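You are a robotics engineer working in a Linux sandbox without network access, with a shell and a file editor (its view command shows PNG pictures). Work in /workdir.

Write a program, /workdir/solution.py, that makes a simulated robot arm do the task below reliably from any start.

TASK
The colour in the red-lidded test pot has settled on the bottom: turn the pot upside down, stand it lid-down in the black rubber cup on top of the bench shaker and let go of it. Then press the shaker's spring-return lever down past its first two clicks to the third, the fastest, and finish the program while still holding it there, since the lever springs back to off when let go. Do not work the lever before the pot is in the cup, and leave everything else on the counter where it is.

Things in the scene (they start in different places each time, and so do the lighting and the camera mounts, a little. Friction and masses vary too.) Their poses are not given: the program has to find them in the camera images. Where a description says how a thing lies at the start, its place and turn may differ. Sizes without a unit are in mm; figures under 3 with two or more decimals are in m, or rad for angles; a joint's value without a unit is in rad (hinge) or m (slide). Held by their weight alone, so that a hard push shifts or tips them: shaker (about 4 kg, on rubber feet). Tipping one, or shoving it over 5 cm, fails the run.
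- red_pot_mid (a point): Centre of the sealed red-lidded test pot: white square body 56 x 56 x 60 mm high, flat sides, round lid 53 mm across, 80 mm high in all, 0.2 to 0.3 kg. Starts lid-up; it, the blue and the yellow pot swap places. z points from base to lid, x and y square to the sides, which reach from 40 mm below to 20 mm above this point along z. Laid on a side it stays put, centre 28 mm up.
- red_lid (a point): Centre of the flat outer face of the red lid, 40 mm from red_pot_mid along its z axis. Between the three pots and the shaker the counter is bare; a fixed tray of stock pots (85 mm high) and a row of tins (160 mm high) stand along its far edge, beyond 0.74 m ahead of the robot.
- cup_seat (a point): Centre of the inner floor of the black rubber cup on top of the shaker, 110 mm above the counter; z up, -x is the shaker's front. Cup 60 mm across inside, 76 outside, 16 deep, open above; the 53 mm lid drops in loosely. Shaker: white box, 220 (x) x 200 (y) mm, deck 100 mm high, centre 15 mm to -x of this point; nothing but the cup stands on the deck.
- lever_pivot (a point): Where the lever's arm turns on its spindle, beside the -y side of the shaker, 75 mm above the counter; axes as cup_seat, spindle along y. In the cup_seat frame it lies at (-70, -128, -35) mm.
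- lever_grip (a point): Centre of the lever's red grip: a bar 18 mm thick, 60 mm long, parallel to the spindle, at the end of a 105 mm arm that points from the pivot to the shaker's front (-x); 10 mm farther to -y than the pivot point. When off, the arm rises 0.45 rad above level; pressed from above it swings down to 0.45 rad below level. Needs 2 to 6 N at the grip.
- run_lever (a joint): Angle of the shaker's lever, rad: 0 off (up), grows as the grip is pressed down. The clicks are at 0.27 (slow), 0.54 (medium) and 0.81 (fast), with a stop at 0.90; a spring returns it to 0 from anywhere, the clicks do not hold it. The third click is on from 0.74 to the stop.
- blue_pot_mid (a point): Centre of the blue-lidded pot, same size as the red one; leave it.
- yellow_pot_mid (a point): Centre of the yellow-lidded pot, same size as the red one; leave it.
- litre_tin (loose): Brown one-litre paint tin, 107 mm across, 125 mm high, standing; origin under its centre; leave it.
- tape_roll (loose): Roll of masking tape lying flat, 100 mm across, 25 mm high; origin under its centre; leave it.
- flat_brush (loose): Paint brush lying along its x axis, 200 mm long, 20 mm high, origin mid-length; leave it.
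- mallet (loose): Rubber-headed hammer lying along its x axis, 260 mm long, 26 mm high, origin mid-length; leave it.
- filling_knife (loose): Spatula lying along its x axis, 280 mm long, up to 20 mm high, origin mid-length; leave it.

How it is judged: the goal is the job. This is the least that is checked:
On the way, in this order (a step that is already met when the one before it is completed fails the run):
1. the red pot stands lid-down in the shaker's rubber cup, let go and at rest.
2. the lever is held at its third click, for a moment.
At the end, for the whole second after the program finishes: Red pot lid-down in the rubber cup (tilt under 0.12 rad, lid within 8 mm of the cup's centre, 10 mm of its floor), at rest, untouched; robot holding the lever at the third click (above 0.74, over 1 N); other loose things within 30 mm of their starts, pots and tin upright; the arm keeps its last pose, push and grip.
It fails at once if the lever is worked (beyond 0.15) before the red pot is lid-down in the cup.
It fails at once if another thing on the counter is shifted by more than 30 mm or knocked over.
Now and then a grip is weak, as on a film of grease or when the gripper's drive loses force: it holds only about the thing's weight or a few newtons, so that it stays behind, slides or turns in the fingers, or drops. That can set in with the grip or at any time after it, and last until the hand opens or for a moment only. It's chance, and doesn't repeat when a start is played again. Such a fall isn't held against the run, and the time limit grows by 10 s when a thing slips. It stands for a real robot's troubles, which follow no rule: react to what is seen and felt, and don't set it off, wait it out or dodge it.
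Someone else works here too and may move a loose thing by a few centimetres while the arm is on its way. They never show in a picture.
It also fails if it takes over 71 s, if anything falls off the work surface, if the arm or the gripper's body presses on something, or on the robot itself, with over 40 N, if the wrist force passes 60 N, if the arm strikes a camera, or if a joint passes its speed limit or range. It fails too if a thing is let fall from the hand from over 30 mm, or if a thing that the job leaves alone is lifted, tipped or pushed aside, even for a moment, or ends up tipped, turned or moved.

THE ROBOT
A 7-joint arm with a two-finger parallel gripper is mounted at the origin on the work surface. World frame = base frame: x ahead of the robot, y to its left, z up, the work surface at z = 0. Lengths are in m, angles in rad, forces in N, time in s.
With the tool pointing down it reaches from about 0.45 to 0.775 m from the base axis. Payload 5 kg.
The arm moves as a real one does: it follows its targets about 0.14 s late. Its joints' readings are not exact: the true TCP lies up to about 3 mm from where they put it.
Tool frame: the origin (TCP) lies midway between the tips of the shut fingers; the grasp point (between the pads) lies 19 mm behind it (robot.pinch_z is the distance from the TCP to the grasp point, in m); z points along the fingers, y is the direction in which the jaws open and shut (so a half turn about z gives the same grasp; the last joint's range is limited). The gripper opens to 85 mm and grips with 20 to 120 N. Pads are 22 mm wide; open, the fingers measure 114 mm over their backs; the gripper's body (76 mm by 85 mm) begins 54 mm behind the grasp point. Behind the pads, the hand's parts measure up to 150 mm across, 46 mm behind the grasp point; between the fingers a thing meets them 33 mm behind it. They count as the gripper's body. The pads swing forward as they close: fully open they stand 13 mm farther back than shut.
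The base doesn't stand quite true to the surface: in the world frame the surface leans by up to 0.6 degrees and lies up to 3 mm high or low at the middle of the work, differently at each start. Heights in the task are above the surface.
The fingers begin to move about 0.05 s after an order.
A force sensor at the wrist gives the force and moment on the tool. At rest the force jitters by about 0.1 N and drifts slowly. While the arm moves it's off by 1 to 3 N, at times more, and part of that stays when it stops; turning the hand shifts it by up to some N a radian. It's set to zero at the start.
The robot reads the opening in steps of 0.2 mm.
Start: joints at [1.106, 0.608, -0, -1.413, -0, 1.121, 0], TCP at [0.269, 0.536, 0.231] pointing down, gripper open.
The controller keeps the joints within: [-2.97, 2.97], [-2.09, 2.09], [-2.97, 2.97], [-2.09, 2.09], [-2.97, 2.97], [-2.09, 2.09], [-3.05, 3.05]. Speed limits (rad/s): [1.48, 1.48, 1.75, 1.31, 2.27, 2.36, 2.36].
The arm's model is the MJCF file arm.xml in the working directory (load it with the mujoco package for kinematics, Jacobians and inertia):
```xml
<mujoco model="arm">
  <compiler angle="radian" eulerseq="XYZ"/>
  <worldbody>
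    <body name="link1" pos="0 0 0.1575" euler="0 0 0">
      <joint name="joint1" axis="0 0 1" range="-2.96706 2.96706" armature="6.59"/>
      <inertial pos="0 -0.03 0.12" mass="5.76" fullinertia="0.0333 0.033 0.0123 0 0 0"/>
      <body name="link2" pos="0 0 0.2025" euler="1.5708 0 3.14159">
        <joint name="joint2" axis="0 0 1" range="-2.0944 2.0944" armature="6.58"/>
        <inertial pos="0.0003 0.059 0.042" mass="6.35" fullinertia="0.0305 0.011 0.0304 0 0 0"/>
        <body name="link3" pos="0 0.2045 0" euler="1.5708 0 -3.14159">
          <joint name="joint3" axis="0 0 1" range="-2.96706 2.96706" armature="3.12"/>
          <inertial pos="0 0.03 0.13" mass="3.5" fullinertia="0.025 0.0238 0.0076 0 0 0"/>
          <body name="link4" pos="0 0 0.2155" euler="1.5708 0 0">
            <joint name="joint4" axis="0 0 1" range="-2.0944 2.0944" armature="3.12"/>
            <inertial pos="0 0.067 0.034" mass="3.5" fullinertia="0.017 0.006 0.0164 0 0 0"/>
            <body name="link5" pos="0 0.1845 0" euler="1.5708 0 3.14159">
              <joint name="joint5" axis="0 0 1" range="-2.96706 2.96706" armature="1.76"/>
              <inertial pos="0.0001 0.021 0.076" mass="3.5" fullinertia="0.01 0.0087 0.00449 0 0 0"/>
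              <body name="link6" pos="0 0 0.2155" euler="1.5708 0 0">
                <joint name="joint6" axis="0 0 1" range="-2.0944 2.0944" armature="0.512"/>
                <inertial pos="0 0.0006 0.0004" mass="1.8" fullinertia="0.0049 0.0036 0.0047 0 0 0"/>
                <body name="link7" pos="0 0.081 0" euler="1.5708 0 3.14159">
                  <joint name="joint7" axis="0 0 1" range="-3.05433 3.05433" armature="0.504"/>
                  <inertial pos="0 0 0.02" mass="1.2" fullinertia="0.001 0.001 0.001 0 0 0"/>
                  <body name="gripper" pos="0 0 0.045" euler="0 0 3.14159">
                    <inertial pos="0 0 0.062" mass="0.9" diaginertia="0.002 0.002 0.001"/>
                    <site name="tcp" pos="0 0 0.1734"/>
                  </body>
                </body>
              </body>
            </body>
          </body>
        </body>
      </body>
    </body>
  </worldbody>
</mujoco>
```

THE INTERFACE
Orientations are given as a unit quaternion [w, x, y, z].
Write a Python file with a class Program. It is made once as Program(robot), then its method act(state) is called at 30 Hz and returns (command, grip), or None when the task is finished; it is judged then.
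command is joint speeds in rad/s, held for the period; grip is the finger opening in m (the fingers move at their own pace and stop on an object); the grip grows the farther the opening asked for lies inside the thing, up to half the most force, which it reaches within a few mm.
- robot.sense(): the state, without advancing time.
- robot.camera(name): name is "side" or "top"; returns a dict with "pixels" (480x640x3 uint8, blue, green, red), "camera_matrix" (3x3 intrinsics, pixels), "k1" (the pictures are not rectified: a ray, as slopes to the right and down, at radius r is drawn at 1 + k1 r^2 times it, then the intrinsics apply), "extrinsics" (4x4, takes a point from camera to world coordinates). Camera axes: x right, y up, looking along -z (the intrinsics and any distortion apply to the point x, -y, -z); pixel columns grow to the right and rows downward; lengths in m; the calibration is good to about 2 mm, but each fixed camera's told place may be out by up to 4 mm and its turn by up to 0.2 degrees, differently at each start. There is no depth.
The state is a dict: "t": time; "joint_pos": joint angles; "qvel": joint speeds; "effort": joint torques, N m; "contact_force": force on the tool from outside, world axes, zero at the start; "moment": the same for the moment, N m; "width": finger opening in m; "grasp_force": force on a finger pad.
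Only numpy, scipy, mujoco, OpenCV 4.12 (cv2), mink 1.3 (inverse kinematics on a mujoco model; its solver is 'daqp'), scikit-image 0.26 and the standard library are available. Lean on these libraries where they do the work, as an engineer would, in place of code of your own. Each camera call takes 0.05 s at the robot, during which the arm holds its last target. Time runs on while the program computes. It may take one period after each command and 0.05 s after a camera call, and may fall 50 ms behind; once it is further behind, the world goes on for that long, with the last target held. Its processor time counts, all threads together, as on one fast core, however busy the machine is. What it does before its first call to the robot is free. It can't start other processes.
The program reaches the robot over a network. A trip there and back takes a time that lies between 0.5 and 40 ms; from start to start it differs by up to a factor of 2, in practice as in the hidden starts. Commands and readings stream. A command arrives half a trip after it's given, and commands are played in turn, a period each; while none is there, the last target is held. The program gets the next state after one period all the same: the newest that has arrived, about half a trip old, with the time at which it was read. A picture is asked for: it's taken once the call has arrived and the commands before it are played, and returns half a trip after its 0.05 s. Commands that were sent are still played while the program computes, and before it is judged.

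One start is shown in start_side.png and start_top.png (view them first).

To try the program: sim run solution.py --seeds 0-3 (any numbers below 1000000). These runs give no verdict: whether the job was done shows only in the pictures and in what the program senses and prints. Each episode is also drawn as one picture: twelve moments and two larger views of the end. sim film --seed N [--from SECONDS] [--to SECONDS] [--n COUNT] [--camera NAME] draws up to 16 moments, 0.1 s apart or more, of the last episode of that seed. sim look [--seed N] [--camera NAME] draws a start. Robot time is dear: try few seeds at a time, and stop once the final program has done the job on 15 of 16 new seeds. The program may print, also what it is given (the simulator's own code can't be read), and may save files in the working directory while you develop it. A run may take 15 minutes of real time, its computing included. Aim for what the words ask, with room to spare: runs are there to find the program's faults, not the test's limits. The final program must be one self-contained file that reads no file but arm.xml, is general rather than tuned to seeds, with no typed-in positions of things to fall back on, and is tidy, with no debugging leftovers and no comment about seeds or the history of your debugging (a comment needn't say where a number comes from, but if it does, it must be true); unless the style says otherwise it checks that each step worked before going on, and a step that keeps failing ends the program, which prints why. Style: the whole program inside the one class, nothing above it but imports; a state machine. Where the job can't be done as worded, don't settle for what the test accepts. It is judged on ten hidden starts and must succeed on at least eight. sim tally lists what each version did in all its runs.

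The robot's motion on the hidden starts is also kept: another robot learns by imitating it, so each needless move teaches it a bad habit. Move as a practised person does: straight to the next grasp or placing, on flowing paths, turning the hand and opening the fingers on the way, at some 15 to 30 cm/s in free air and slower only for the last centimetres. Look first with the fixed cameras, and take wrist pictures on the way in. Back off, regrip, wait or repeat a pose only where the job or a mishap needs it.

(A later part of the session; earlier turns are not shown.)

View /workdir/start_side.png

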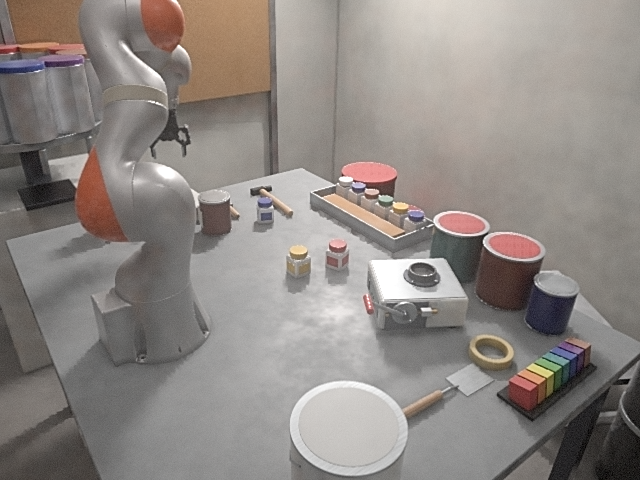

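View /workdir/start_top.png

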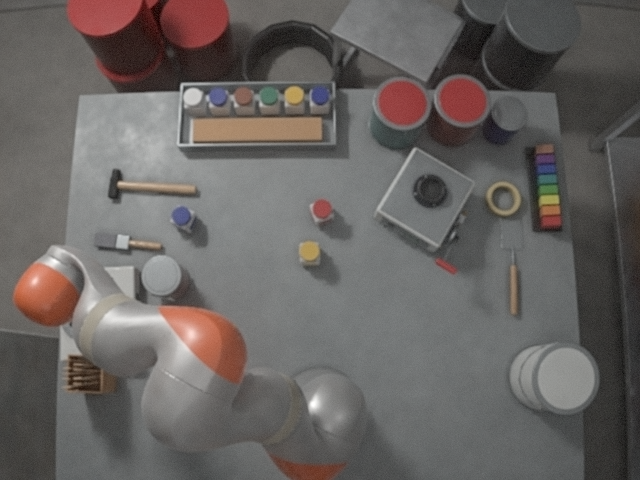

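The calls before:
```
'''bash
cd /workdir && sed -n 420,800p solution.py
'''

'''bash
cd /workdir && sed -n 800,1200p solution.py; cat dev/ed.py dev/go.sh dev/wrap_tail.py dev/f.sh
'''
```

```text
    # ------------------------------------------------------------------ kinematics and moves

    def _hand(self, joints):
        self.arm_data.qpos[:] = joints
        mujoco.mj_kinematics(self.arm, self.arm_data)
        tcp = self.arm_data.site("tcp")
        rotation = tcp.xmat.reshape(3, 3)
        return self._pose(rotation, tcp.xpos - self.pinch * rotation[:, 2] + self.hand_offset)

    def _solve(self, joints, hand):
        tcp = self._shifted(hand, self.pinch * hand[:3, 2] - self.hand_offset)
        self.ik_goal.set_target(mink.SE3.from_matrix(tcp))
        self.ik.update(joints)
        for _ in range(10):
            step = mink.solve_ik(self.ik, [self.ik_goal, self.ik_elbow], 1.0, "daqp",
                                 damping=1e-6, limits=self.ik_limits)
            self.ik.integrate_inplace(step, 1.0)
            if np.abs(step).max() < 0.01:
                reached = np.abs(self.ik_goal.compute_error(self.ik)).max() < 0.002
                return self.ik.q.copy() if reached else None
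        return None

    def _stance(self, hands):
        """For ranking many hand poses at once: grasp points, rotations, elbow-up joints and cost.

        The cost is infinite out of reach, and rises as the wrist nears its singular, straight pose.
        """
        wrist = hands[..., :3, 3] - self.WRIST_TO_GRASP * hands[..., :3, 2] - self.SHOULDER
        span, a, b = np.linalg.norm(wrist, axis=-1), self.UPPER_ARM, self.FOREARM
        base = np.arctan2(wrist[..., 1], wrist[..., 0])
        shoulder = np.arccos(wrist[..., 2] / span) - np.arccos(np.clip((span ** 2 + a * a - b * b) / (2 * span * a), -1, 1))
        elbow = -np.arccos(np.clip((span ** 2 - a * a - b * b) / (2 * a * b), -1, 1))
        forearm = Rotation.from_euler("ZY", np.stack([base, shoulder - elbow], axis=-1).reshape(-1, 2))
        tool = forearm.inv().as_matrix().reshape(hands[..., :3, :3].shape) @ hands[..., :3, :3] @ self.tool_at_zero.T
        roll = np.arctan2(tool[..., 1, 2], tool[..., 0, 2])
        bend = np.arccos(np.clip(tool[..., 2, 2], -1, 1))
        spin = np.arctan2(tool[..., 2, 1], -tool[..., 2, 0])
        joints = np.stack([base, shoulder, 0 * base, elbow, roll, bend, spin], axis=-1)
        reachable = (span < 0.79) & (bend > 0.25) & np.all(np.abs(joints) < self.arm.jnt_range[:, 1] - 0.07, axis=-1)
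        return SimpleNamespace(point=hands[..., :3, 3], rotation=hands[..., :3, :3], joints=joints,
                               cost=np.where(reachable, 3 * np.maximum(0.6 - bend, 0), np.inf))

    def _travel_time(self, a, b):
        """Rough time from one stance to another, plus the cost of the second."""
        distance = np.linalg.norm(a.point - b.point, axis=-1)
        turn = np.arccos(np.clip((np.sum(a.rotation * b.rotation, axis=(-1, -2)) - 1) / 2, -1, 1))
        joints = np.linalg.norm((a.joints - b.joints) / self.JOINT_SPEED, axis=-1)
        return 0.5 * np.hypot(distance / self.SPEED, turn / self.TURN_SPEED) + joints + b.cost

    @staticmethod
    def _ramp(t, start, length):
        return (1 - np.cos(np.pi * np.clip((t - start) / length, 0, 1))) / 2

    def _trace(self, joints, times, hands, ends="clamped"):
        """A joint trajectory through timed hand poses, slowed where a joint needs it; None if out of reach."""
        knots = [joints]
        for hand in hands[1:]:
            knots.append(self._solve(knots[-1], hand))
            if knots[-1] is None:
                return None
        steps = np.diff(times)
        stretch = np.maximum(np.max(np.abs(np.diff(knots, axis=0)) / self.JOINT_SPEED, axis=1) / steps, 1)
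        if stretch.max() > 3.5:
            return None
        stretch = uniform_filter1d(maximum_filter1d(stretch, 3), 3)
        times = np.concatenate([[0], np.cumsum(steps * stretch)])
        return SimpleNamespace(spline=CubicSpline(times, knots, bc_type=ends), t=0.0, duration=times[-1],
                               end=knots[-1], hands=hands, pictures=[])

    def _blend(self, start, end, leave, arrive, arch=0.0, overlap=0.6):
        """Timed hand poses of one flowing move: overlapping strokes out, across and in."""
        across = end[:3, 3] - arrive - start[:3, 3] - leave
        turn = Rotation.from_matrix(end[:3, :3] @ start[:3, :3].T).as_rotvec()
        spin = np.diff(self._stance(np.array([start, end])).joints[:, 6])[0]
        if np.linalg.norm(turn) > 2.5 and spin * (turn @ start[:3, 2]) < -4:
            turn *= 1 - 2 * np.pi / np.linalg.norm(turn)    # the other way round suits the last joint
        t_out, t_in = 0.7 * np.any(leave), 0.85 * np.any(arrive)
        t_across = max(np.hypot(np.linalg.norm(across), 2 * arch) / self.SPEED,
                       np.linalg.norm(turn @ start[:3, :3] * [1, 1, 0.7]) / self.TURN_SPEED, 0.7)
        begin = (1 - overlap) * t_out
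        begin_in = begin + t_across - overlap * t_in
        total = max(begin + t_across, begin_in + t_in)
        times = np.linspace(0, total, int(total / 0.14) + 2)
        hands = []
        for t in times:
            part = self._ramp(t, begin, t_across)
            hump = np.sin(np.pi * np.clip((t - begin) / t_across, 0, 1)) ** 2
            shift = (leave * self._ramp(t, 0, t_out or 1) + across * part + arch * hump * self.UP
                     + arrive * self._ramp(t, begin_in, t_in or 1))
            hands.append(self._pose(self._turn(turn, part) @ start[:3, :3], start[:3, 3] + shift))
        return times, hands

    def _path(self, joints, end, leave=np.zeros(3), arrive=np.zeros(3), gap=None, arches=(0, 0.03, 0.06, 0.11)):
        """The lowest flowing move to `end` along which `gap(hand)` shows room, or None."""
        start = self._hand(joints)
        for arch, overlap in itertools.product(arches, (0.6, 0.3)):
            times, hands = self._blend(start, end, leave, arrive, arch, overlap)
            if gap is None or self._clear(hands, gap):
                return self._trace(joints, times, hands)
        return None

    def _clear(self, hands, gap):
        """True if a path keeps well clear, coming closer only towards its two ends."""
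        gaps = np.array([gap(hand) for hand in hands])
        places = np.array([hand[:3, 3] for hand in hands])
        near = [gaps[i] - 0.004 + 0.12 * np.linalg.norm(places - places[i], axis=1) for i in (0, -1)]
        return bool(np.all(gaps >= np.minimum(0.022, np.minimum(*near))))

    def _line(self, joints, shift):
        """A short straight move; a standstill if it is out of reach."""
        start = self._hand(joints)
        times, hands = self._blend(start, self._shifted(start, shift), np.zeros(3), np.zeros(3))
        return self._trace(joints, times, hands) or self._trace(joints, times[:2], [start] * 2)

    def _descent(self, start, end, hop):
        """Line up over `end`, hopping clear of the cup's rim if need be, and sink slowly to a little below it."""
        shift = end[:3, 3] - start[:3, 3]
        turn = Rotation.from_matrix(end[:3, :3] @ start[:3, :3].T).as_rotvec()
        wait = 0.5 * (hop > 0)
        times = np.linspace(0, wait + max(0.012 + hop - shift[2], 0.012) / self.CREEP, 20)
        heights = hop * self._ramp(times, 0, 0.3) - self.CREEP * np.maximum(times - wait, 0)
        hands = [self._pose(self._turn(turn, part) @ start[:3, :3],
                            start[:3, 3] + part * shift * [1, 1, 0] + height * self.UP)
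                 for height, part in zip(heights, self._ramp(times, wait / 2, 0.35))]
        move = self._trace(self.target, times, hands, "natural") or self._line(self.target, shift)
        move.wait = wait
        return move

    def _brake(self):
        """Come smoothly to rest along the present move."""
        move = self.move
        times = np.linspace(0, 0.25, 4)
        along = np.minimum(move.t + times - 2 * times ** 2, move.duration)
        return SimpleNamespace(spline=CubicSpline(times, move.spline(along)), t=0.0, duration=times[-1], pictures=[])

    def _advance(self):
        """The next joint target of the present move, if there is one."""
        if self.move is None:
            return None
        self.move.t = min(self.move.t + self.DT, self.move.duration)
        return self.move.spline(self.move.t)

    def _arrived(self):
        if self.move is not None and self.move.t < self.move.duration:
            return False
        return np.abs(self.now["qvel"]).max() < 0.02

    def _picture_due(self):
        if self.move.pictures and self.move.t >= self.move.pictures[0][0]:
            return self.move.pictures.pop(0)[1]
        return None

    # ------------------------------------------------------------------ model of the scene

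    def _build_scene(self):
        """Simple shapes for the hand and the things, for clearances and lines of sight.

        Group 0 hides what is behind it, group 1 is reddish as well, group 2 is not looked at.
        """
        def thing(name, *geoms):
            shapes = "".join(f"<geom {geom}/>" for geom in geoms)
            return f'<body name="{name}" mocap="true" pos="0 0 -2">{shapes}</body>'

        other_pot = ('type="cylinder" size=".038 .03" pos="0 0 .03"', 'type="cylinder" size=".028 .01" pos="0 0 .07"')
        things = [
            thing("stock", 'size=".2 1 .0425" pos=".2 0 .0425" group="2"'),
            thing("tins", 'size=".2 1 .08" pos=".2 -1 .08" group="2"'),
            thing("tin", 'type="cylinder" size=".062 .0625" pos="0 0 .0625" group="1"'),
            thing("blue", *other_pot),
            thing("yellow", *other_pot),
            *(thing(f"tool{i}", f'name="tool{i}" size=".1 .1 .013" group="2"') for i in range(self.TOOL_SLOTS)),
            thing("shaker", 'size=".11 .1 .05" pos="-.015 0 -.06"',
                  'type="cylinder" size=".038 .013" pos="0 0 .003"',
                  'size=".06 .02 .032" pos="-.042 -.12 -.035" group="2"',
                  'name="bar" size=".012 .033 .012" pos="{} {} {}" group="1"'.format(*self._bar(0))),
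            thing("upper_arm", 'type="capsule" size=".085 .21" pos="0 0 .21" group="1"'),
            thing("forearm", 'type="capsule" size=".08 .2" pos="0 0 .2" group="1"'),
            thing("pot", 'size=".028 .028 .03" pos="0 0 -.01" group="2"',
                  'type="cylinder" size=".0265 .01" pos="0 0 .03" group="2"'),
            thing("hand", *(f'name="pad{side}" size=".0115 .0075 .026" pos="0 .05 -.012"' for side in (-1, 1)),
                  *(f'name="knuckle{side}" size=".0135 .0125 .012" pos="0 .05 -.032"' for side in (-1, 1)),
                  'size=".014 .075 .0325" pos="0 0 -.0725"',
                  'size=".02 .06 .0325" pos="0 0 -.0725"',
                  'size=".038 .043 .05" pos="0 0 -.104"',
                  'type="cylinder" size=".055 .04" pos="0 0 -.19"',
                  'type="sphere" size=".09" pos="0 0 -.275" group="1"')]
        scene = self.scene = mujoco.MjModel.from_xml_string(f"""
            <mujoco><default><geom type="box" contype="0" conaffinity="0"/></default><worldbody>
              <geom name="counter" size="2 2 .1" pos="0 0 -.1" group="2"/>
              <geom name="base" type="capsule" size=".12 .18" pos="0 0 .18" group="1"/>
              <geom name="tray" size=".2 1 .02" pos="{self.FAR_EDGE + 0.2} 0 .02" group="2"/>
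              {"".join(things)}
            </worldbody></mujoco>""")
        self.scene_data = mujoco.MjData(scene)

        def geoms(*bodies):
            return np.flatnonzero(np.isin(scene.geom_bodyid, [scene.body(name).id for name in bodies]))

        hand, pot, counter = geoms("hand"), geoms("pot"), scene.geom("counter").id
        rest = np.setdiff1d(np.arange(scene.ngeom), geoms("hand", "pot", "upper_arm", "forearm"))
        self.pairs = {False: np.array([*itertools.product(hand, [*rest, *pot])]),
                      True: np.array([*itertools.product(hand, rest), *itertools.product(pot, rest[rest != counter])])}
        # The fingers are meant to work close to the pot, the counter and the low things on it.
        self.slack = np.zeros((scene.ngeom, scene.ngeom))
        low = [counter, scene.geom("tray").id, *geoms(*(f"tool{i}" for i in range(self.TOOL_SLOTS)))]
        self.slack[np.ix_(hand, [*low, *pot])] = 0.012

    def _put(self, name, pose):
        index = self.scene.body(name).mocapid[0]
        self.scene_data.mocap_pos[index] = pose[:3, 3]
        mujoco.mju_mat2Quat(self.scene_data.mocap_quat[index], pose[:3, :3].ravel())

    def _set_fingers(self, width):
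        for side in (-1, 1):
            self.scene.geom(f"pad{side}").pos[1] = side * (width / 2 + 0.0075)
            self.scene.geom(f"knuckle{side}").pos[1] = side * (width / 2 + 0.0125)

    def _gap(self, hand, pot, carried):
        """Least room round the hand, and round the pot too if it is carried."""
        scene, data = self.scene, self.scene_data
        self._put("hand", hand)
        self._put("pot", pot)
        mujoco.mj_kinematics(scene, data)
        a, b = self.pairs[carried].T
        local = np.einsum("ni,nij->nj", data.geom_xpos[a] - data.geom_xpos[b], data.geom_xmat[b].reshape(-1, 3, 3))
        at_least = np.linalg.norm(np.maximum(np.abs(local) - scene.geom_aabb[b, 3:], 0), axis=1) - scene.geom_rbound[a]
        near = at_least + self.slack[a, b] < self.GOOD_GAP
        return min([self.GOOD_GAP] + [self._distance(i, j) + self.slack[i, j] for i, j in zip(a[near], b[near])])

    def _distance(self, a, b):
        scene, data = self.scene, self.scene_data
        distance = mujoco.mj_geomDistance(scene, data, a, b, self.GOOD_GAP, None)
        if distance == 0 and scene.geom_type[a] == scene.geom_type[b] == mujoco.mjtGeom.mjGEOM_BOX:
            # MuJoCo can answer exactly nought for boxes that are apart.
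            axes = np.hstack([data.geom_xmat[a].reshape(3, 3), -data.geom_xmat[b].reshape(3, 3)])
            sizes = np.concatenate([scene.geom_size[a], scene.geom_size[b]])
            nearest = lsq_linear(axes, data.geom_xpos[b] - data.geom_xpos[a], (-sizes, sizes), "bvls")
            return np.linalg.norm(nearest.fun)
        return distance

    def _crowding(self, gap):
        """Cost, in seconds of travel, of working with little room."""
        return np.inf if gap < self.MIN_GAP else 3.0 * (1 - gap / self.GOOD_GAP) ** 2 + 3000 * max(0.012 - gap, 0)

    # ------------------------------------------------------------------ planning

    def _grips(self):
        """Hand poses in the pot's frame, with their costs: jaws on two flat sides, leaning in from an edge.

        The lean is measured from the lid's axis. The shallower grips are for tight places.
        """
        outline = np.array([[0.028, 0.02], [self.LID_RADIUS, 0.04], [0.028, -0.04]])
        leans = {45: 0, 35: 1, 55: 1, 25: 2, 70: 3, 90: 3, 105: 3, 135: 0, 125: 1, 145: 1, 160: 2}
        for (lean, cost), shallow in itertools.product(leans.items(), (0, 1)):
            back = np.array([np.sin(np.radians(lean)), np.cos(np.radians(lean))])
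            point = np.array([0.006, 0.0 if lean < 90 else -0.018])
            least = np.max((outline - point) @ back) - self.GRIP_DEPTH
            if shallow and least > 0.005:
                continue
            point += back * max(least, 0.010 * shallow)
            tool = np.array([[-back[1], 0, -back[0]], [0, 1, 0], [back[0], 0, -back[1]]])
            for side, flip in itertools.product(range(4), range(2)):
                around = self._pose(self._turn(self.UP, side * np.pi / 2))
                grip = self._pose(tool @ self._turn(self.UP, flip * np.pi), [point[0], 0, point[1]])
                yield around @ grip, cost + 2 * shallow

    def _fits_cup(self, held):
        return held[2, 2] > np.cos(self.MAX_LEAN)

    def _regrip(self, held):
        """The grip on a lying pot's base end that the open hand can swing over to."""
        first = np.linalg.inv(held)
        return min((grip for grip, cost in self.grips if cost == 0 and self._fits_cup(np.linalg.inv(grip))),
                   key=lambda grip: self._angle(grip, first))

    def _cup_poses(self):
        upside_down = self._turn([0, 1, 0], np.pi)
        return np.array([self._pose(self._turn(self.UP, yaw) @ upside_down,
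                                    self.cup[:3, 3] + self.POT_HALF_HEIGHT * self.UP)
                         for yaw in np.linspace(0, 2 * np.pi, 24, endpoint=False)])

    def _cup_costs(self, hands):
        """Cost of hand poses at the cup: hiding the lid from a camera, and the way on to the lever."""
        above = [self._on_lever(self._lever_rotation(flip), self.LEVER_HOVER) for flip in (0, np.pi)]
        lever = self._stance(np.array(above)[:, None])
        lever.cost = 0.0
        costs = self._travel_time(self._stance(hands), lever).min(axis=0)
        for eye in self.eyes.values():
            towards = (eye - self.cup[:3, 3])[:2]
            costs += 3.0 * np.maximum(-hands[:, :2, 2] @ towards / np.linalg.norm(towards) - 0.1, 0)
        return costs

    def _bare_spots(self):
        """Places on the counter between the pots and the shaker, with room for a pot."""
        last_pot = max([self.pot[1, 3]] + [place[1] for place in self.others.values()])
        left = min([last_pot] + [tool[1] - 0.05 for tool in self.tools if tool[1] > self.cup[1, 3] + 0.3])
        spots = [np.array([x, y, self.counter]) for x in np.arange(0.38, self.FAR_EDGE - 0.05, 0.04)
                 for y in np.arange(self.cup[1, 3], left, 0.04)]
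        away = self._pose(position=2 * self.UP)
        standing = self._pose(position=self.POT_HALF_HEIGHT * self.UP)
        return [spot for spot in spots if self._gap(away, self._shifted(standing, spot), True) > 0.03]

    def _placements(self, hand, held, as_it_hangs=False):
        """Where a pot held like this could go next: (cost, pose, in the cup?), cheapest first."""
        self._set_fingers(self.OPEN)
        grip = np.linalg.inv(held)
        in_cup = self._fits_cup(held) and not as_it_hangs
        regrip = None
        if in_cup:
            pots = self._cup_poses()
            hands = pots @ grip
            costs = self._cup_costs(hands)
        else:
            pot = hand @ held
            faces = np.vstack([np.eye(3), -np.eye(3)])
            lean = -faces @ grip[:3, 2]
            rank = faces @ pot[2, :3] if as_it_hangs else lean - 2 * np.abs(faces[:, 2])
            top = faces[np.argmax(rank - 9 * (lean < 0.4))]
            level = Rotation.align_vectors([self.UP], [pot[:3, :3] @ top])[0].as_matrix() @ pot[:3, :3]
            height = self.POT_HALF_HEIGHT if top[2] else self.POT_WIDTH / 2
            turns = [self._turn(self.UP, yaw) @ level for yaw in np.linspace(0, 2 * np.pi, 18, endpoint=False)]
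            pots = np.tile(np.array([self._pose(turn) for turn in turns]), (len(self.spots), 1, 1))
            pots[:, :3, 3] = np.repeat(np.reshape(self.spots, (-1, 3)), len(turns), axis=0) + height * self.UP
            hands = pots @ grip
            costs = 0.0
            if not top[2] and not as_it_hangs:
                regrip = self._regrip(held)
                ends = self._cup_poses() @ regrip
                swung = self._stance((pots @ regrip)[:, None])
                onward = self._travel_time(swung, self._stance(ends)) + self._cup_costs(ends)
                costs = self._travel_time(self._stance(hands[:, None]), swung)[:, 0] + onward.min(axis=1)
        costs = costs + self._travel_time(self._stance(hand), self._stance(hands))
        found = []
        for i in np.argsort(costs):
            if not np.isfinite(costs[i]) or (len(found) >= 4 and costs[i] > found[3].cost):
                break
            raised = self.HOVER * self.UP * in_cup
            gap = min(self._gap(hands[i], self._shifted(pots[i], 3 * raised), True),
                      self.GOOD_GAP if regrip is None else self._gap(pots[i] @ regrip, pots[i], True))
            if gap >= self.MIN_GAP:
                found.append(SimpleNamespace(cost=costs[i] + self._crowding(gap), pot=pots[i],
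                                             in_cup=in_cup, regrip=regrip))
                found.sort(key=lambda place: place.cost)
        return found[:4]

    def _carry_path(self, joints, held, place, lift):
        hover = (self.HOVER if place.in_cup else 0.016) * self.UP
        end = self._shifted(place.pot, hover) @ np.linalg.inv(held)
        self._set_fingers(self.POT_WIDTH)

        def gap(hand):
            pot = hand @ held
            underside = pot[2, 3] - np.abs(pot[2, :3]) @ [0.028, 0.028, 0.04] - self.counter
            return min(self._gap(hand, pot, True), underside + 0.012)

        for rise in (0.04, 0.09, 0.14):
            move = self._path(joints, end, rise * self.UP * (lift or rise > 0.04),
                              (-0.02 if place.in_cup else -0.03) * self.UP, gap, (0, 0.03))
            if move is not None:
                move.pictures = [] if place.in_cup else [(move.duration - 0.45, self._best_camera(move, held))]
                return move
        return None

    def _plan_place(self, joints, held, lift, as_it_hangs=False, places=None):
        """The best placement whose move, and the regrip after it, the arm can make."""
        for place in places or self._placements(self._hand(joints), held, as_it_hangs):
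            place.move = self._carry_path(joints, held, place, lift)
            if place.move is None:
                continue
            if place.regrip is None:
                return place
            self._set_fingers(self.OPEN)
            swing = self._path(place.move.end, place.pot @ place.regrip, arches=(0,),
                               gap=lambda hand: self._gap(hand, place.pot, False))
            if swing is not None and self._plan_place(swing.end, np.linalg.inv(place.regrip), True):
                return place
        return None

    def _reach_path(self, end, opening):
        self._set_fingers(opening)
        hand = self._hand(self.target)
```

```text
        hand = self._hand(self.target)

        def gap(pose):
            return self._gap(pose, self.pot, False)

        near = np.linalg.norm(hand[:3, 3] - self.pot[:3, 3])
        if near < 0.12:
            move = self._path(self.target, end, gap=gap, arches=(0,))
            if move is not None:
                return move
        leave = -self.STANDOFF * hand[:3, 2] * (near < 0.07)
        for way_in in (end[:3, 2], -self.UP):
            move = self._path(self.target, end, leave, self.STANDOFF * way_in, gap)
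            if move is not None:
                move.pictures = [(move.duration - 0.75, self._best_camera(move))]
                return move
        return None

    def _plan_grip(self):
        """The reach for the grip that gets the job done soonest with room to spare."""
        self.spots = self._bare_spots()
        start = self._stance(self._hand(self.target))
        options = []
        for grip, cost in self.grips:
            end, held = self.pot @ grip, np.linalg.inv(grip)
            if -end[2, 2] < np.cos(self.MAX_LEAN + 0.1) or abs(end[2, 1]) > 0.6:
                continue
            cost += self._travel_time(start, self._stance(end)) + 12 * (not self._fits_cup(held))
            crowding = {}
            for opening, extra in ((self.OPEN, 0), (self.NARROW, 2)):
                self._set_fingers(opening)
                crowding[opening] = self._crowding(self._gap(end, self.pot, False)) + extra
            opening = min(crowding, key=crowding.get)
            options.append(SimpleNamespace(cost=cost + crowding[opening], end=end, held=held, opening=opening))
        options = sorted((option for option in options if option.cost < np.inf), key=lambda option: option.cost)
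        for first in range(0, min(len(options), 20), 4):
            batch = options[first:first + 4]
            for option in batch:
                option.places = self._placements(option.end, option.held)
            batch = [option for option in batch if option.places]
            for option in sorted(batch, key=lambda option: option.cost + option.places[0].cost):
                move = self._reach_path(option.end, option.opening)
                if move is not None and self._plan_place(move.end, option.held, True, places=option.places):
                    move.opening = option.opening
                    return move
        return None

    def _lever_rotation(self, yaw, lean=(0, 0)):
        """The hand pointing down, its jaws along the lever's grip at a yaw of nought."""
        return self.cup[:3, :3] @ self._turn([*lean, 0], 1.0) @ self._turn(self.UP, yaw) @ self._turn([0, 1, 0], np.pi)

    def _on_lever(self, rotation, angle):
        """Hand pose with the shut fingertips on top of the lever's grip."""
        bar = self._apply(self.cup, self._bar(max(angle, 0)) + [0, -0.005, -self.LEVER_ARM * min(angle, 0)])
        return self._pose(rotation, bar - (self.BAR_RADIUS + self.pinch) * rotation[:, 2])

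    def _plan_lever(self):
        hand = self._hand(self.target)
        self._set_fingers(self.SHUT)
        bar = self.scene.geom("bar").id
        options = []
        self.slack[:, bar] = 1.0
        start = self._stance(hand)
        for yaw, flip, *lean in itertools.product((0, -0.5, 0.5), (0, np.pi), (0, -0.2, 0.2), (0, -0.15, 0.15)):
            rotation = self._lever_rotation(yaw + flip, lean)
            ends = np.array([self._on_lever(rotation, self.LEVER_HOVER), self._on_lever(rotation, 0.9)])
            cost = self._travel_time(start, self._stance(ends)).max() + 2 * abs(yaw) + 8 * abs(lean[0]) + 3 * abs(lean[1])
            options.append((cost + self._crowding(self._gap(ends[1], self.pot, False) + 0.005), ends[0]))
        self.slack[:, bar] = 0.0
        self._set_fingers(self.OPEN)
        astride = np.linalg.norm(hand[:3, 3] - self.pot[:3, 3]) < 0.07
        for cost, end in sorted(options, key=lambda option: option[0]):
            move = np.isfinite(cost) and self._path(
                self.target, end, self.STANDOFF * self.UP * astride, -0.03 * self.UP,
                lambda pose: self._gap(pose, self.pot, False))
            if move:
                near = [np.linalg.norm(pose[:3, 3] - self.pot[:3, 3]) < 0.09 for pose in move.hands]
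                move.free = move.spline.x[np.flatnonzero(near)[-1]] + 0.2 if any(near) else 0.0
                move.pictures = [(0.45, "side")] if astride else []
                return move
        return None

    def _lever_stroke(self, start, end):
        """Follow the grip's arc between two angles; below nought the fingertips are above the lever."""
        rotation = self._hand(self.target)[:3, :3]
        times = np.linspace(0, 0.4 + 1.6 * (end - start), 12)
        angles = start + (end - start) * self._ramp(times, 0, times[-1])
        hands = [self._on_lever(rotation, angle) for angle in angles]
        return self._trace(self.target, times, hands) or self._line(self.target, np.zeros(3))

    # ------------------------------------------------------------------ cameras

    def _pictures(self, *names):
        views = []
        for name in names:
            shot = self.robot.camera(name)
            blue, green, red = cv2.split(shot["pixels"].astype(np.float32))
            yellowness = np.maximum(green - blue, 0)
            views.append(SimpleNamespace(
                name=name, matrix=np.array(shot["camera_matrix"]), k1=shot["k1"],
                rotation=np.array(shot["extrinsics"])[:3, :3],
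                eye=np.array(shot["extrinsics"])[:3, 3] + self.camera_shift[name],
                grey=0.114 * blue + 0.587 * green + 0.299 * red,
                red=np.maximum(red - green - yellowness, -3), blue=blue - np.maximum(red, green),
                yellow=yellowness - np.maximum(red - green - yellowness, 0)))
        self.now = self.robot.sense()
        self._show_arm(self.now["joint_pos"], self.now["width"])
        return views

    def _show_arm(self, joints, width):
        self._put("hand", self._hand(joints))
        for name, link, back in (("upper_arm", "link3", 0.2045), ("forearm", "link5", 0.1845)):
            body = self.arm_data.body(link)
            rotation = body.xmat.reshape(3, 3)
            self._put(name, self._pose(rotation, body.xpos - back * rotation[:, 2]))
        self._set_fingers(width)

    @staticmethod
    def _project(view, points):
        local = (points - view.eye) @ view.rotation
        slopes = local[..., :2] * [-1, 1] / local[..., 2:]
        slopes *= 1 + view.k1 * np.sum(slopes ** 2, axis=-1, keepdims=True)
        return slopes * view.matrix.diagonal()[:2] + view.matrix[:2, 2]

    @staticmethod
    def _rays(view, pixels):
        pixels = np.asarray(pixels, float).reshape(-1, 1, 2)
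        slopes = cv2.undistortPoints(pixels, view.matrix, np.array([view.k1, 0, 0, 0]))[:, 0]
        rays = np.column_stack([slopes[:, 0], -slopes[:, 1], -np.ones(len(slopes))]) @ view.rotation.T
        return rays / np.linalg.norm(rays, axis=1, keepdims=True)

    def _at_height(self, view, pixels, height):
        rays = self._rays(view, pixels)
        return view.eye + rays * (height - view.eye[2]) / rays[:, 2:]

    def _sample(self, view, image, points):
        pixels = self._project(view, points).astype(np.float32)
        return cv2.remap(image, pixels.reshape(-1, pixels.shape[-2], 2), None,
                         cv2.INTER_LINEAR).reshape(pixels.shape[:-1])

    def _hidden(self, eye, rays, distance, ignore=()):
        """Which rays meet something nearer than `distance`, or something reddish anywhere."""
        mujoco.mj_kinematics(self.scene, self.scene_data)
        geoms, depths = np.empty(len(rays), np.int32), np.empty(len(rays))
        mujoco.mj_multiRay(self.scene, self.scene_data, eye, rays.ravel(), np.uint8([1, 1, 0, 0, 0, 0]),
                           True, -1, geoms, depths, None, len(rays), 5.0)
        blocked = (depths < distance) | (self.scene.geom_group[geoms] == 1)
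        return (geoms >= 0) & blocked & ~np.isin(geoms, [self.scene.geom(name).id for name in ignore])

    def _visible(self, eye, points, ignore=()):
        rays = np.atleast_2d(points) - eye
        distances = np.linalg.norm(rays, axis=1)
        return 1 - np.mean(self._hidden(eye, rays / distances[:, None], distances, ignore))

    def _best_camera(self, move, held=None):
        """The camera that will see most of the pot near the end of a move."""
        joints = move.spline(move.duration - 0.7)
        self._show_arm(joints, self.OPEN)
        pot = self.pot if held is None else self._hand(joints) @ held
        points = self._apply(pot, np.vstack([self._ring(0.026, z) for z in (-0.01, 0.035)]))
        return max(self.eyes, key=lambda name: self._visible(self.eyes[name], points))

    @staticmethod
    def _blobs(mask, least):
        contours, _ = cv2.findContours(mask.astype(np.uint8), cv2.RETR_EXTERNAL, cv2.CHAIN_APPROX_NONE)
        return [contour[:, 0] for contour in contours if cv2.contourArea(contour) >= least]

    def _patches(self, view, mask, height, least=25):
        """Blobs of a mask as rectangles at a given height: centre, length, width, direction."""
        for blob in self._blobs(mask, least):
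            outline = self._at_height(view, blob, height)[:, :2]
            centre, (a, b), degrees = cv2.minAreaRect(outline.astype(np.float32))
            yield SimpleNamespace(centre=np.array([*centre, height]), length=max(a, b), width=min(a, b),
                                  yaw=np.radians(degrees + 90 * (b > a)))

    # ------------------------------------------------------------------ fitting shapes to pictures

    @staticmethod
    def _ring(radius, z, count=16):
        angles = np.linspace(0, 2 * np.pi, count, endpoint=False)
        return np.column_stack([radius * np.cos(angles), radius * np.sin(angles), np.full(count, z)])

    def _pot_parts(self, eye):
        """The pot's convex parts as seen from `eye`, nearest first: (corners, red?).

        Its edges are rounded, and each side carries a red label.
        """
        top, bottom = self._ring(0.026, 0.04), self._ring(0.026, 0.023)
        lid = [(top, True)] * int(eye[2] > 0.04) + [(np.vstack([top, bottom]), True)]
        label = np.array(list(itertools.product([0.028], (-0.0193, 0.0193), (-0.024, 0.0046))))
        face = np.array(list(itertools.product([0.028], (-0.0235, 0.0235), (-0.036, 0.015))))
        hull = [np.array(list(itertools.product((-0.0235, 0.0235), (-0.0235, 0.0235), (-0.04, 0.02))))]
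        body = []
        for side in range(4):
            turn = self._turn(self.UP, side * np.pi / 2)
            hull.append(face @ turn.T)
            if eye @ turn[:, 0] > 0.028:
                body += [(label @ turn.T, True), (hull[-1], False)]
        body.append((np.vstack(hull), False))
        return lid + body if eye[2] > 0.02 else body + lid

    def _cup_parts(self, eye):
        """The cup's mouth, rim, wall and flange."""
        rim = self._ring(0.038, self.CUP_DEPTH, 24)
        shapes = [self._ring(0.030, self.CUP_DEPTH, 24), rim, np.vstack([rim, self._ring(0.038, -0.005, 24)]),
                  np.vstack([self._ring(0.048, -0.005, 24), self._ring(0.048, -0.010, 24)])]
        return [(shape, False) for shape in shapes]

    def _window(self, view, parts, pose):
        """The pixels round a thing that nothing else is in the way of; None if too few."""
        parts = parts((view.eye - pose[:3, 3]) @ pose[:3, :3])
        corners = np.vstack([shape for shape, _ in parts])
        outline = self._project(view, self._apply(pose, corners))
        low = np.maximum(outline.min(axis=0).astype(int) - 7, 0)
        high = np.minimum(outline.max(axis=0).astype(int) + 8, view.grey.shape[::-1])
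        if np.any(high - low < 12):
            return None
        grid = np.stack(np.meshgrid(*map(np.arange, low, high)), axis=-1)
        inside = np.zeros(grid.shape[:2], np.uint8)
        cv2.fillConvexPoly(inside, cv2.convexHull(np.round(outline - low).astype(np.int32)), 1)
        distance = np.linalg.norm(pose[:3, 3] - view.eye)
        hidden = self._hidden(view.eye, self._rays(view, grid), distance).reshape(inside.shape)
        shown = 1 - cv2.dilate(hidden.astype(np.uint8), np.ones((3, 3), np.uint8))
        if np.sum(inside * shown) < 0.2 * np.sum(inside):
            return None
        near = cv2.dilate(inside, cv2.getStructuringElement(cv2.MORPH_ELLIPSE, (13, 13)))
        crop = np.s_[low[1]:high[1], low[0]:high[0]]
        return SimpleNamespace(
            view=view, distance=distance, corners=corners, splits=np.cumsum([len(shape) for shape, _ in parts])[:-1],
            is_red=np.array([red for _, red in parts]), red=view.red[crop].ravel(), grey=view.grey[crop],
            grid=np.vstack([grid.reshape(-1, 2).T, np.ones(inside.size)]).astype(np.float32),
            shown=shown.astype(np.float32), used=(near * shown).ravel() > 0)

    def _layers(self, window, pose):
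        """The share of each pixel that each part covers, and the share left to the background."""
        # Drawn at a fixed distance: a thing's size in these pictures is too poor a guide to its depth.
        ray = pose[:3, 3] - window.view.eye
        pose = self._shifted(pose, ray * (window.distance / np.linalg.norm(ray) - 1))
        pixels = self._project(window.view, self._apply(pose, window.corners)).astype(np.float32)
        rest, layers = np.ones(window.grey.size, np.float32), []
        for points in np.split(pixels, window.splits):
            a = cv2.convexHull(points)[:, 0]
            b = np.concatenate([a[1:], a[:1]])
            lines = np.array([a[:, 1] - b[:, 1], b[:, 0] - a[:, 0], np.zeros(len(a))], np.float32)
            lines /= np.hypot(lines[0], lines[1]) + 1e-9
            lines[2] = -lines[0] * a[:, 0] - lines[1] * a[:, 1]
            layers.append(rest * np.clip((lines.T @ window.grid).min(axis=0) + 0.5, 0, 1))
            rest = rest - layers[-1]
        return np.array(layers), rest

    def _compare(self, window, pose, fine):
        """Draw the thing at `pose` in the shades that suit best, and subtract the picture.

        The coarse comparison uses only the red, which draws a fit in from afar; the fine one
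        gives each part its own shade and adds the sharper brightness.
        """
        def blurred(image, sigma):
            return cv2.GaussianBlur(image.reshape(window.grey.shape), (0, 0), sigma).ravel()

        def misfit(basis, values, least=-np.inf):
            basis = np.array(basis, float)[:, used]
            shades = np.linalg.solve(basis @ basis.T + 0.05 * np.eye(len(basis)), basis @ values[used])
            shades[:-1] = np.maximum(shades[:-1], least)
            return shades @ basis - values[used], shades

        used, (colour_blur, grey_blur) = window.used, self.BLUR[window.view.name]
        layers, rest = self._layers(window, pose)
        red, plain = blurred(layers[window.is_red].sum(axis=0), colour_blur), np.ones(len(rest))
        colour, (redness, _) = misfit([red, plain], window.red, 0)
        if not fine:
            return colour / 10
        reds = [blurred(layer, colour_blur) for layer in layers[window.is_red]]
        colour, _ = misfit(reds + [plain], window.red, 0.45 * redness)
        behind = blurred(rest, grey_blur)
        outside = behind ** 6 * window.shown.ravel()
        background = blurred(outside * window.grey.ravel(), 1.5) / (blurred(outside, 1.5) + 1e-6)
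        grey, _ = misfit([blurred(layer, grey_blur) for layer in layers], window.grey.ravel() - behind * background)
        close = blurred(rest, colour_blur)[used] < 0.97
        window.red_area, window.mismatch = red[used].sum(), 1.0
        if redness > 10 and close.sum() > 10:
            window.mismatch = np.mean(colour[close] ** 2) / (np.var(window.red[used][close]) + 1e-6)
        return np.concatenate([colour, 0.7 * grey]) / 10

    def _fit(self, views, parts, pose, freedom, coarse=0, fine=0):
        """Adjust a pose to the pictures in so many coarse and fine steps; None if too little would show.

        Each row of `freedom` is a likely shift and turn. The result's `mismatch` is the share of
        the red in the pictures that the pose leaves unexplained.
        """
        windows = [window for view in views if (window := self._window(view, parts, pose))]
        if not windows:
            return None

        def moved(x):
            twist = x @ freedom
            return self._pose(self._turn(twist[3:], 1.0) @ pose[:3, :3], pose[:3, 3] + twist[:3])

        def residuals(x, is_fine):
            guess = moved(x)
            return np.concatenate([self._compare(window, guess, is_fine) for window in windows] + [3 * x])

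        def slopes(x, is_fine):
            return approx_fprime(x, residuals, 0.02, is_fine)

        x = np.zeros(len(freedom))
        for steps, is_fine, loss in ((coarse, False, "linear"), (fine, True, "soft_l1")):
            if steps:
                x = least_squares(residuals, x, slopes, args=(is_fine,), loss=loss,
                                  xtol=0.01, ftol=0.001, max_nfev=steps + 1).x
        cost = np.mean(np.sqrt(1 + residuals(x, True) ** 2) - 1)
        areas = np.array([window.red_area for window in windows])
        if windows[0].is_red.any() and areas.sum() < 25:
            return None
        mismatch = areas @ [window.mismatch for window in windows] / (areas.sum() + 1e-6)
        return SimpleNamespace(pose=moved(x), cost=cost, mismatch=mismatch, cameras=len(windows))

    @staticmethod
    def _freedom(shifts, *turns):
        """Rows for `_fit`: shifts as vectors, or as spreads along x, y and z; turns as rotation vectors."""
        shifts = shifts if np.ndim(shifts) == 2 else np.diag(shifts)
        return np.array([[*shift, 0, 0, 0] for shift in shifts if shift.any()] + [[0, 0, 0, *turn] for turn in turns])

    # ------------------------------------------------------------------ finding things

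    def _lever_grips(self, top):
        height = self.counter + self.SEAT_HEIGHT + self._bar(0)[2]
        return [patch for patch in self._patches(top, top.red > 28, height)
                if 0.05 < patch.length < 0.08 and patch.width < 0.036]

    def _find_shaker(self, views):
        """Find the dark cup that goes with the lever's red grip, and bring both cameras to agree on it."""
        top, bar = views[0], self._bar(0) * [1, 1, 0]
        disc = np.vstack([self._ring(radius, -0.005) for radius in (0.02, 0.041)])
        deck = np.vstack([self._ring(radius, -0.01) for radius in (0.058, 0.07)])
        best, brightness = (0.2, None, None), np.log(top.grey + 10)
        for grip in self._lever_grips(top):
            for yaw in grip.yaw + np.add.outer([-np.pi / 2, np.pi / 2], np.arange(-0.3, 0.3, 0.015)).ravel():
                seat = np.array([*grip.centre[:2], self.SEAT_HEIGHT]) - self._turn(self.UP, yaw) @ bar
                contrast = (np.percentile(self._sample(top, brightness, seat + deck), 25)
                            - np.mean(self._sample(top, brightness, seat + disc)))
                if contrast > best[0]:
                    best = (contrast, seat, grip.centre)
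        _, seat, grip = best
        if seat is None:
            return False
        freedom = self._freedom([0.008, 0.008, 0])
        fits = [self._fit([view], self._cup_parts, self._pose(position=seat), freedom, fine=12) for view in views]
        if None in fits:
            return False
        seen = [fit.pose[:3, 3] for fit in fits]
        rays = [(point - view.eye) / np.linalg.norm(point - view.eye) for point, view in zip(seen, views)]
        across = [np.eye(3) - np.outer(ray, ray) for ray in rays]
        level = 2.5 * np.outer(self.UP, self.UP)
        seat = np.linalg.solve(sum(across) + level, sum(a @ point for a, point in zip(across, seen)) + level @ seen[0])
        for view, a, point in zip(views, across, seen):
            self.camera_shift[view.name] = a @ (seat - point)
            view.eye = view.eye + self.camera_shift[view.name]
        self.eyes = {view.name: view.eye for view in views}
        self.counter = seat[2] - self.SEAT_HEIGHT
        self._set_shaker(seat, seat + grip - seen[0])
        return True

    def _set_shaker(self, seat, grip):
        bar = self._bar(0)
        yaw = np.arctan2(*(grip - seat)[1::-1]) - np.arctan2(bar[1], bar[0])
        self.cup = self._pose(self._turn(self.UP, yaw), seat)
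        self._put("shaker", self.cup)

    def _follow_shaker(self, views):
        """If the lever's grip has moved, the shaker has: fit the cup again. True if so."""
        expected = self._apply(self.cup, self._bar(0))
        around = expected + self._ring(0.035, 0)
        grips = [grip.centre for grip in self._lever_grips(views[0])]
        if not grips or self._visible(views[0].eye, around, ["bar"]) < 1:
            return False
        grip = min(grips, key=lambda centre: np.linalg.norm(centre - expected))
        if not 0.007 < np.linalg.norm(grip - expected) < 0.07:
            return False
        guess = self._shifted(self.cup, grip - expected)
        self._put("shaker", self._shifted(guess, -self.UP))
        fit = self._fit(views, self._cup_parts, guess, self._freedom([0.008, 0.008, 0]), fine=12)
        self._set_shaker((guess if fit is None else fit.pose)[:3, 3], grip)
        return True

    def _find_far_edge(self, top):
        """Keep-out zones for the stock pots and the row of tins, from their lids."""
        stock = [lid.centre[0] for colour in (top.blue, top.yellow) for lid in self._patches(top, colour > 25, 0.085)
                 if lid.centre[0] > self.FAR_EDGE and lid.length < 0.08 and lid.width > 0.04]
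        tins = [lid.centre[1] for lid in self._patches(top, top.red > 15, 0.16)
                if self.FAR_EDGE < lid.centre[0] < self.FAR_EDGE + 0.2 and lid.width > 0.09]
        front = max(self.FAR_EDGE, min(stock, default=0) - 0.06)
        self._put("stock", self._pose(position=[front, 0, 0]))
        self._put("tins", self._pose(position=[self.FAR_EDGE, max(tins, default=1) + 0.1, 0]))

    def _find_other_pots(self, top):
        """Update the blue and yellow pots where their lids show. True if one has moved."""
        moved = False
        for name in ("blue", "yellow"):
            colour = getattr(top, name)
            lids = [lid for level in (20, 40, 60) for lid in self._patches(top, colour > level, self.counter + 0.08)
                    if lid.centre[0] < self.FAR_EDGE and lid.centre[1] > self.cup[1, 3]
import re
def sub(old,new,f='/workdir/solution.py'):
    s=open(f).read(); assert s.count(old)==1,(s.count(old),old); open(f,'w').write(s.replace(old,new))
def meth(name,new,f='/workdir/solution.py'):
    s=open(f).read()
    m=re.search(r'(    @staticmethod\n)?    def '+name+r'\(.*?\n(?=\n    (def |@|# ---)|\Z)',s,re.S); assert m,name
    new=new.strip('\n')
    if new: s=s[:m.start()]+new+'\n'+s[m.end():]
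    else: s=s[:m.start()]+s[m.end()+1:]
    open(f,'w').write(s)
cd /workdir; cat solution.py dev/wrap_tail.py $2 > dev/logged.py; sim run dev/logged.py --seeds $1


import pickle as _pk, time as _time, hashlib as _h
_Base = Program
class _Robot:
    def __init__(s, r, log): s.r=r; s.log=log
    @property
    def pinch_z(s): return s.r.pinch_z
    def sense(s): return s.r.sense()
    def camera(s, n):
        c=s.r.camera(n); st=s.r.sense()
        s.log['pics'].append(dict(name=n,shot=c,state=st,phase=s.p.state,**s.p._snap())); return c
class Program(_Base):
    def __init__(s, robot):
        s.log={'pics':[],'ticks':[],'fits':[]}; r=_Robot(robot,s.log); r.p=s
        super().__init__(r); s.last=None
    def _snap(s):
        c=lambda x: None if x is None else np.array(x)
        return dict(pot=c(s.pot),held=c(s.held),cup=c(s.cup),off=c(s.hand_offset),target=c(s.target))
    def _fit(s, views, parts, pose, freedom, *a, **k):
        f=super()._fit(views,parts,pose,freedom,*a,**k)
        s.log['fits'].append((s.now['t'],s.state,[v.name for v in views],pose,f and vars(f)))
        if f and s.state not in('look',) : print('    fit %s %s d='%(s.state,[v.name for v in views]),np.round((f.pose-pose)[:3,3]*1000,1),'ang %.3f mis %.3f cams %d'%(s._angle(f.pose,pose),f.mismatch,f.cameras))
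        elif not f and s.state!='look': print('    fit none',s.state,[v.name for v in views])
        return f
    def _save(s):
        key=_h.md5(s.log['pics'][0]['shot']['extrinsics'].tobytes()).hexdigest()[:6]
        _pk.dump(s.log,open(f'data/run_{key}.pkl','wb')); print('log',key)
    def act(s, st):
        t=_time.process_time(); before=s.state
        try: out=super().act(st)
        except Exception:
            import traceback; print(traceback.format_exc()); out=None
        cpu=_time.process_time()-t
        s.log['ticks'].append(dict(st,phase=before,target=s.target.copy(),opening=s.opening,cpu=cpu))
        if s.state!=before:
            h=s._hand(st['joint_pos'])
            x=''
            if before=='look' and s.pot is not None: x='pot %s zz %.2f off %s'%(s.pot[:3,3].round(3),s.pot[2,2],(s.hand_offset*1000).round(1))
            if before=='lower': x='height %.1f dF %s'%((h[2,3]-s.goal.hand[2,3])*1000 if hasattr(s.goal,'hand') else 0,s._force_change().round(1))
            if before=='grip': x='w %.4f f %.0f'%(st['width'],st['grasp_force'])
            print('%5.2f %s>%s cpu %.2f'%(st['t'],before,s.state,cpu),x)
        if out is None or st['t']>69:
            s._save(); return None
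        return out
f () 
{ 
    sed "s/@@/$2/" dev/fault_t.py > dev/fault.py;
    echo "=== $2";
    bash dev/go.sh $1 dev/fault.py | grep -vE "  fit |grip>carry|reach>grip|carry>lower|release>look|carry>inspect|to_lever>press|press>hold|hold>done|printed|run$"
}
```

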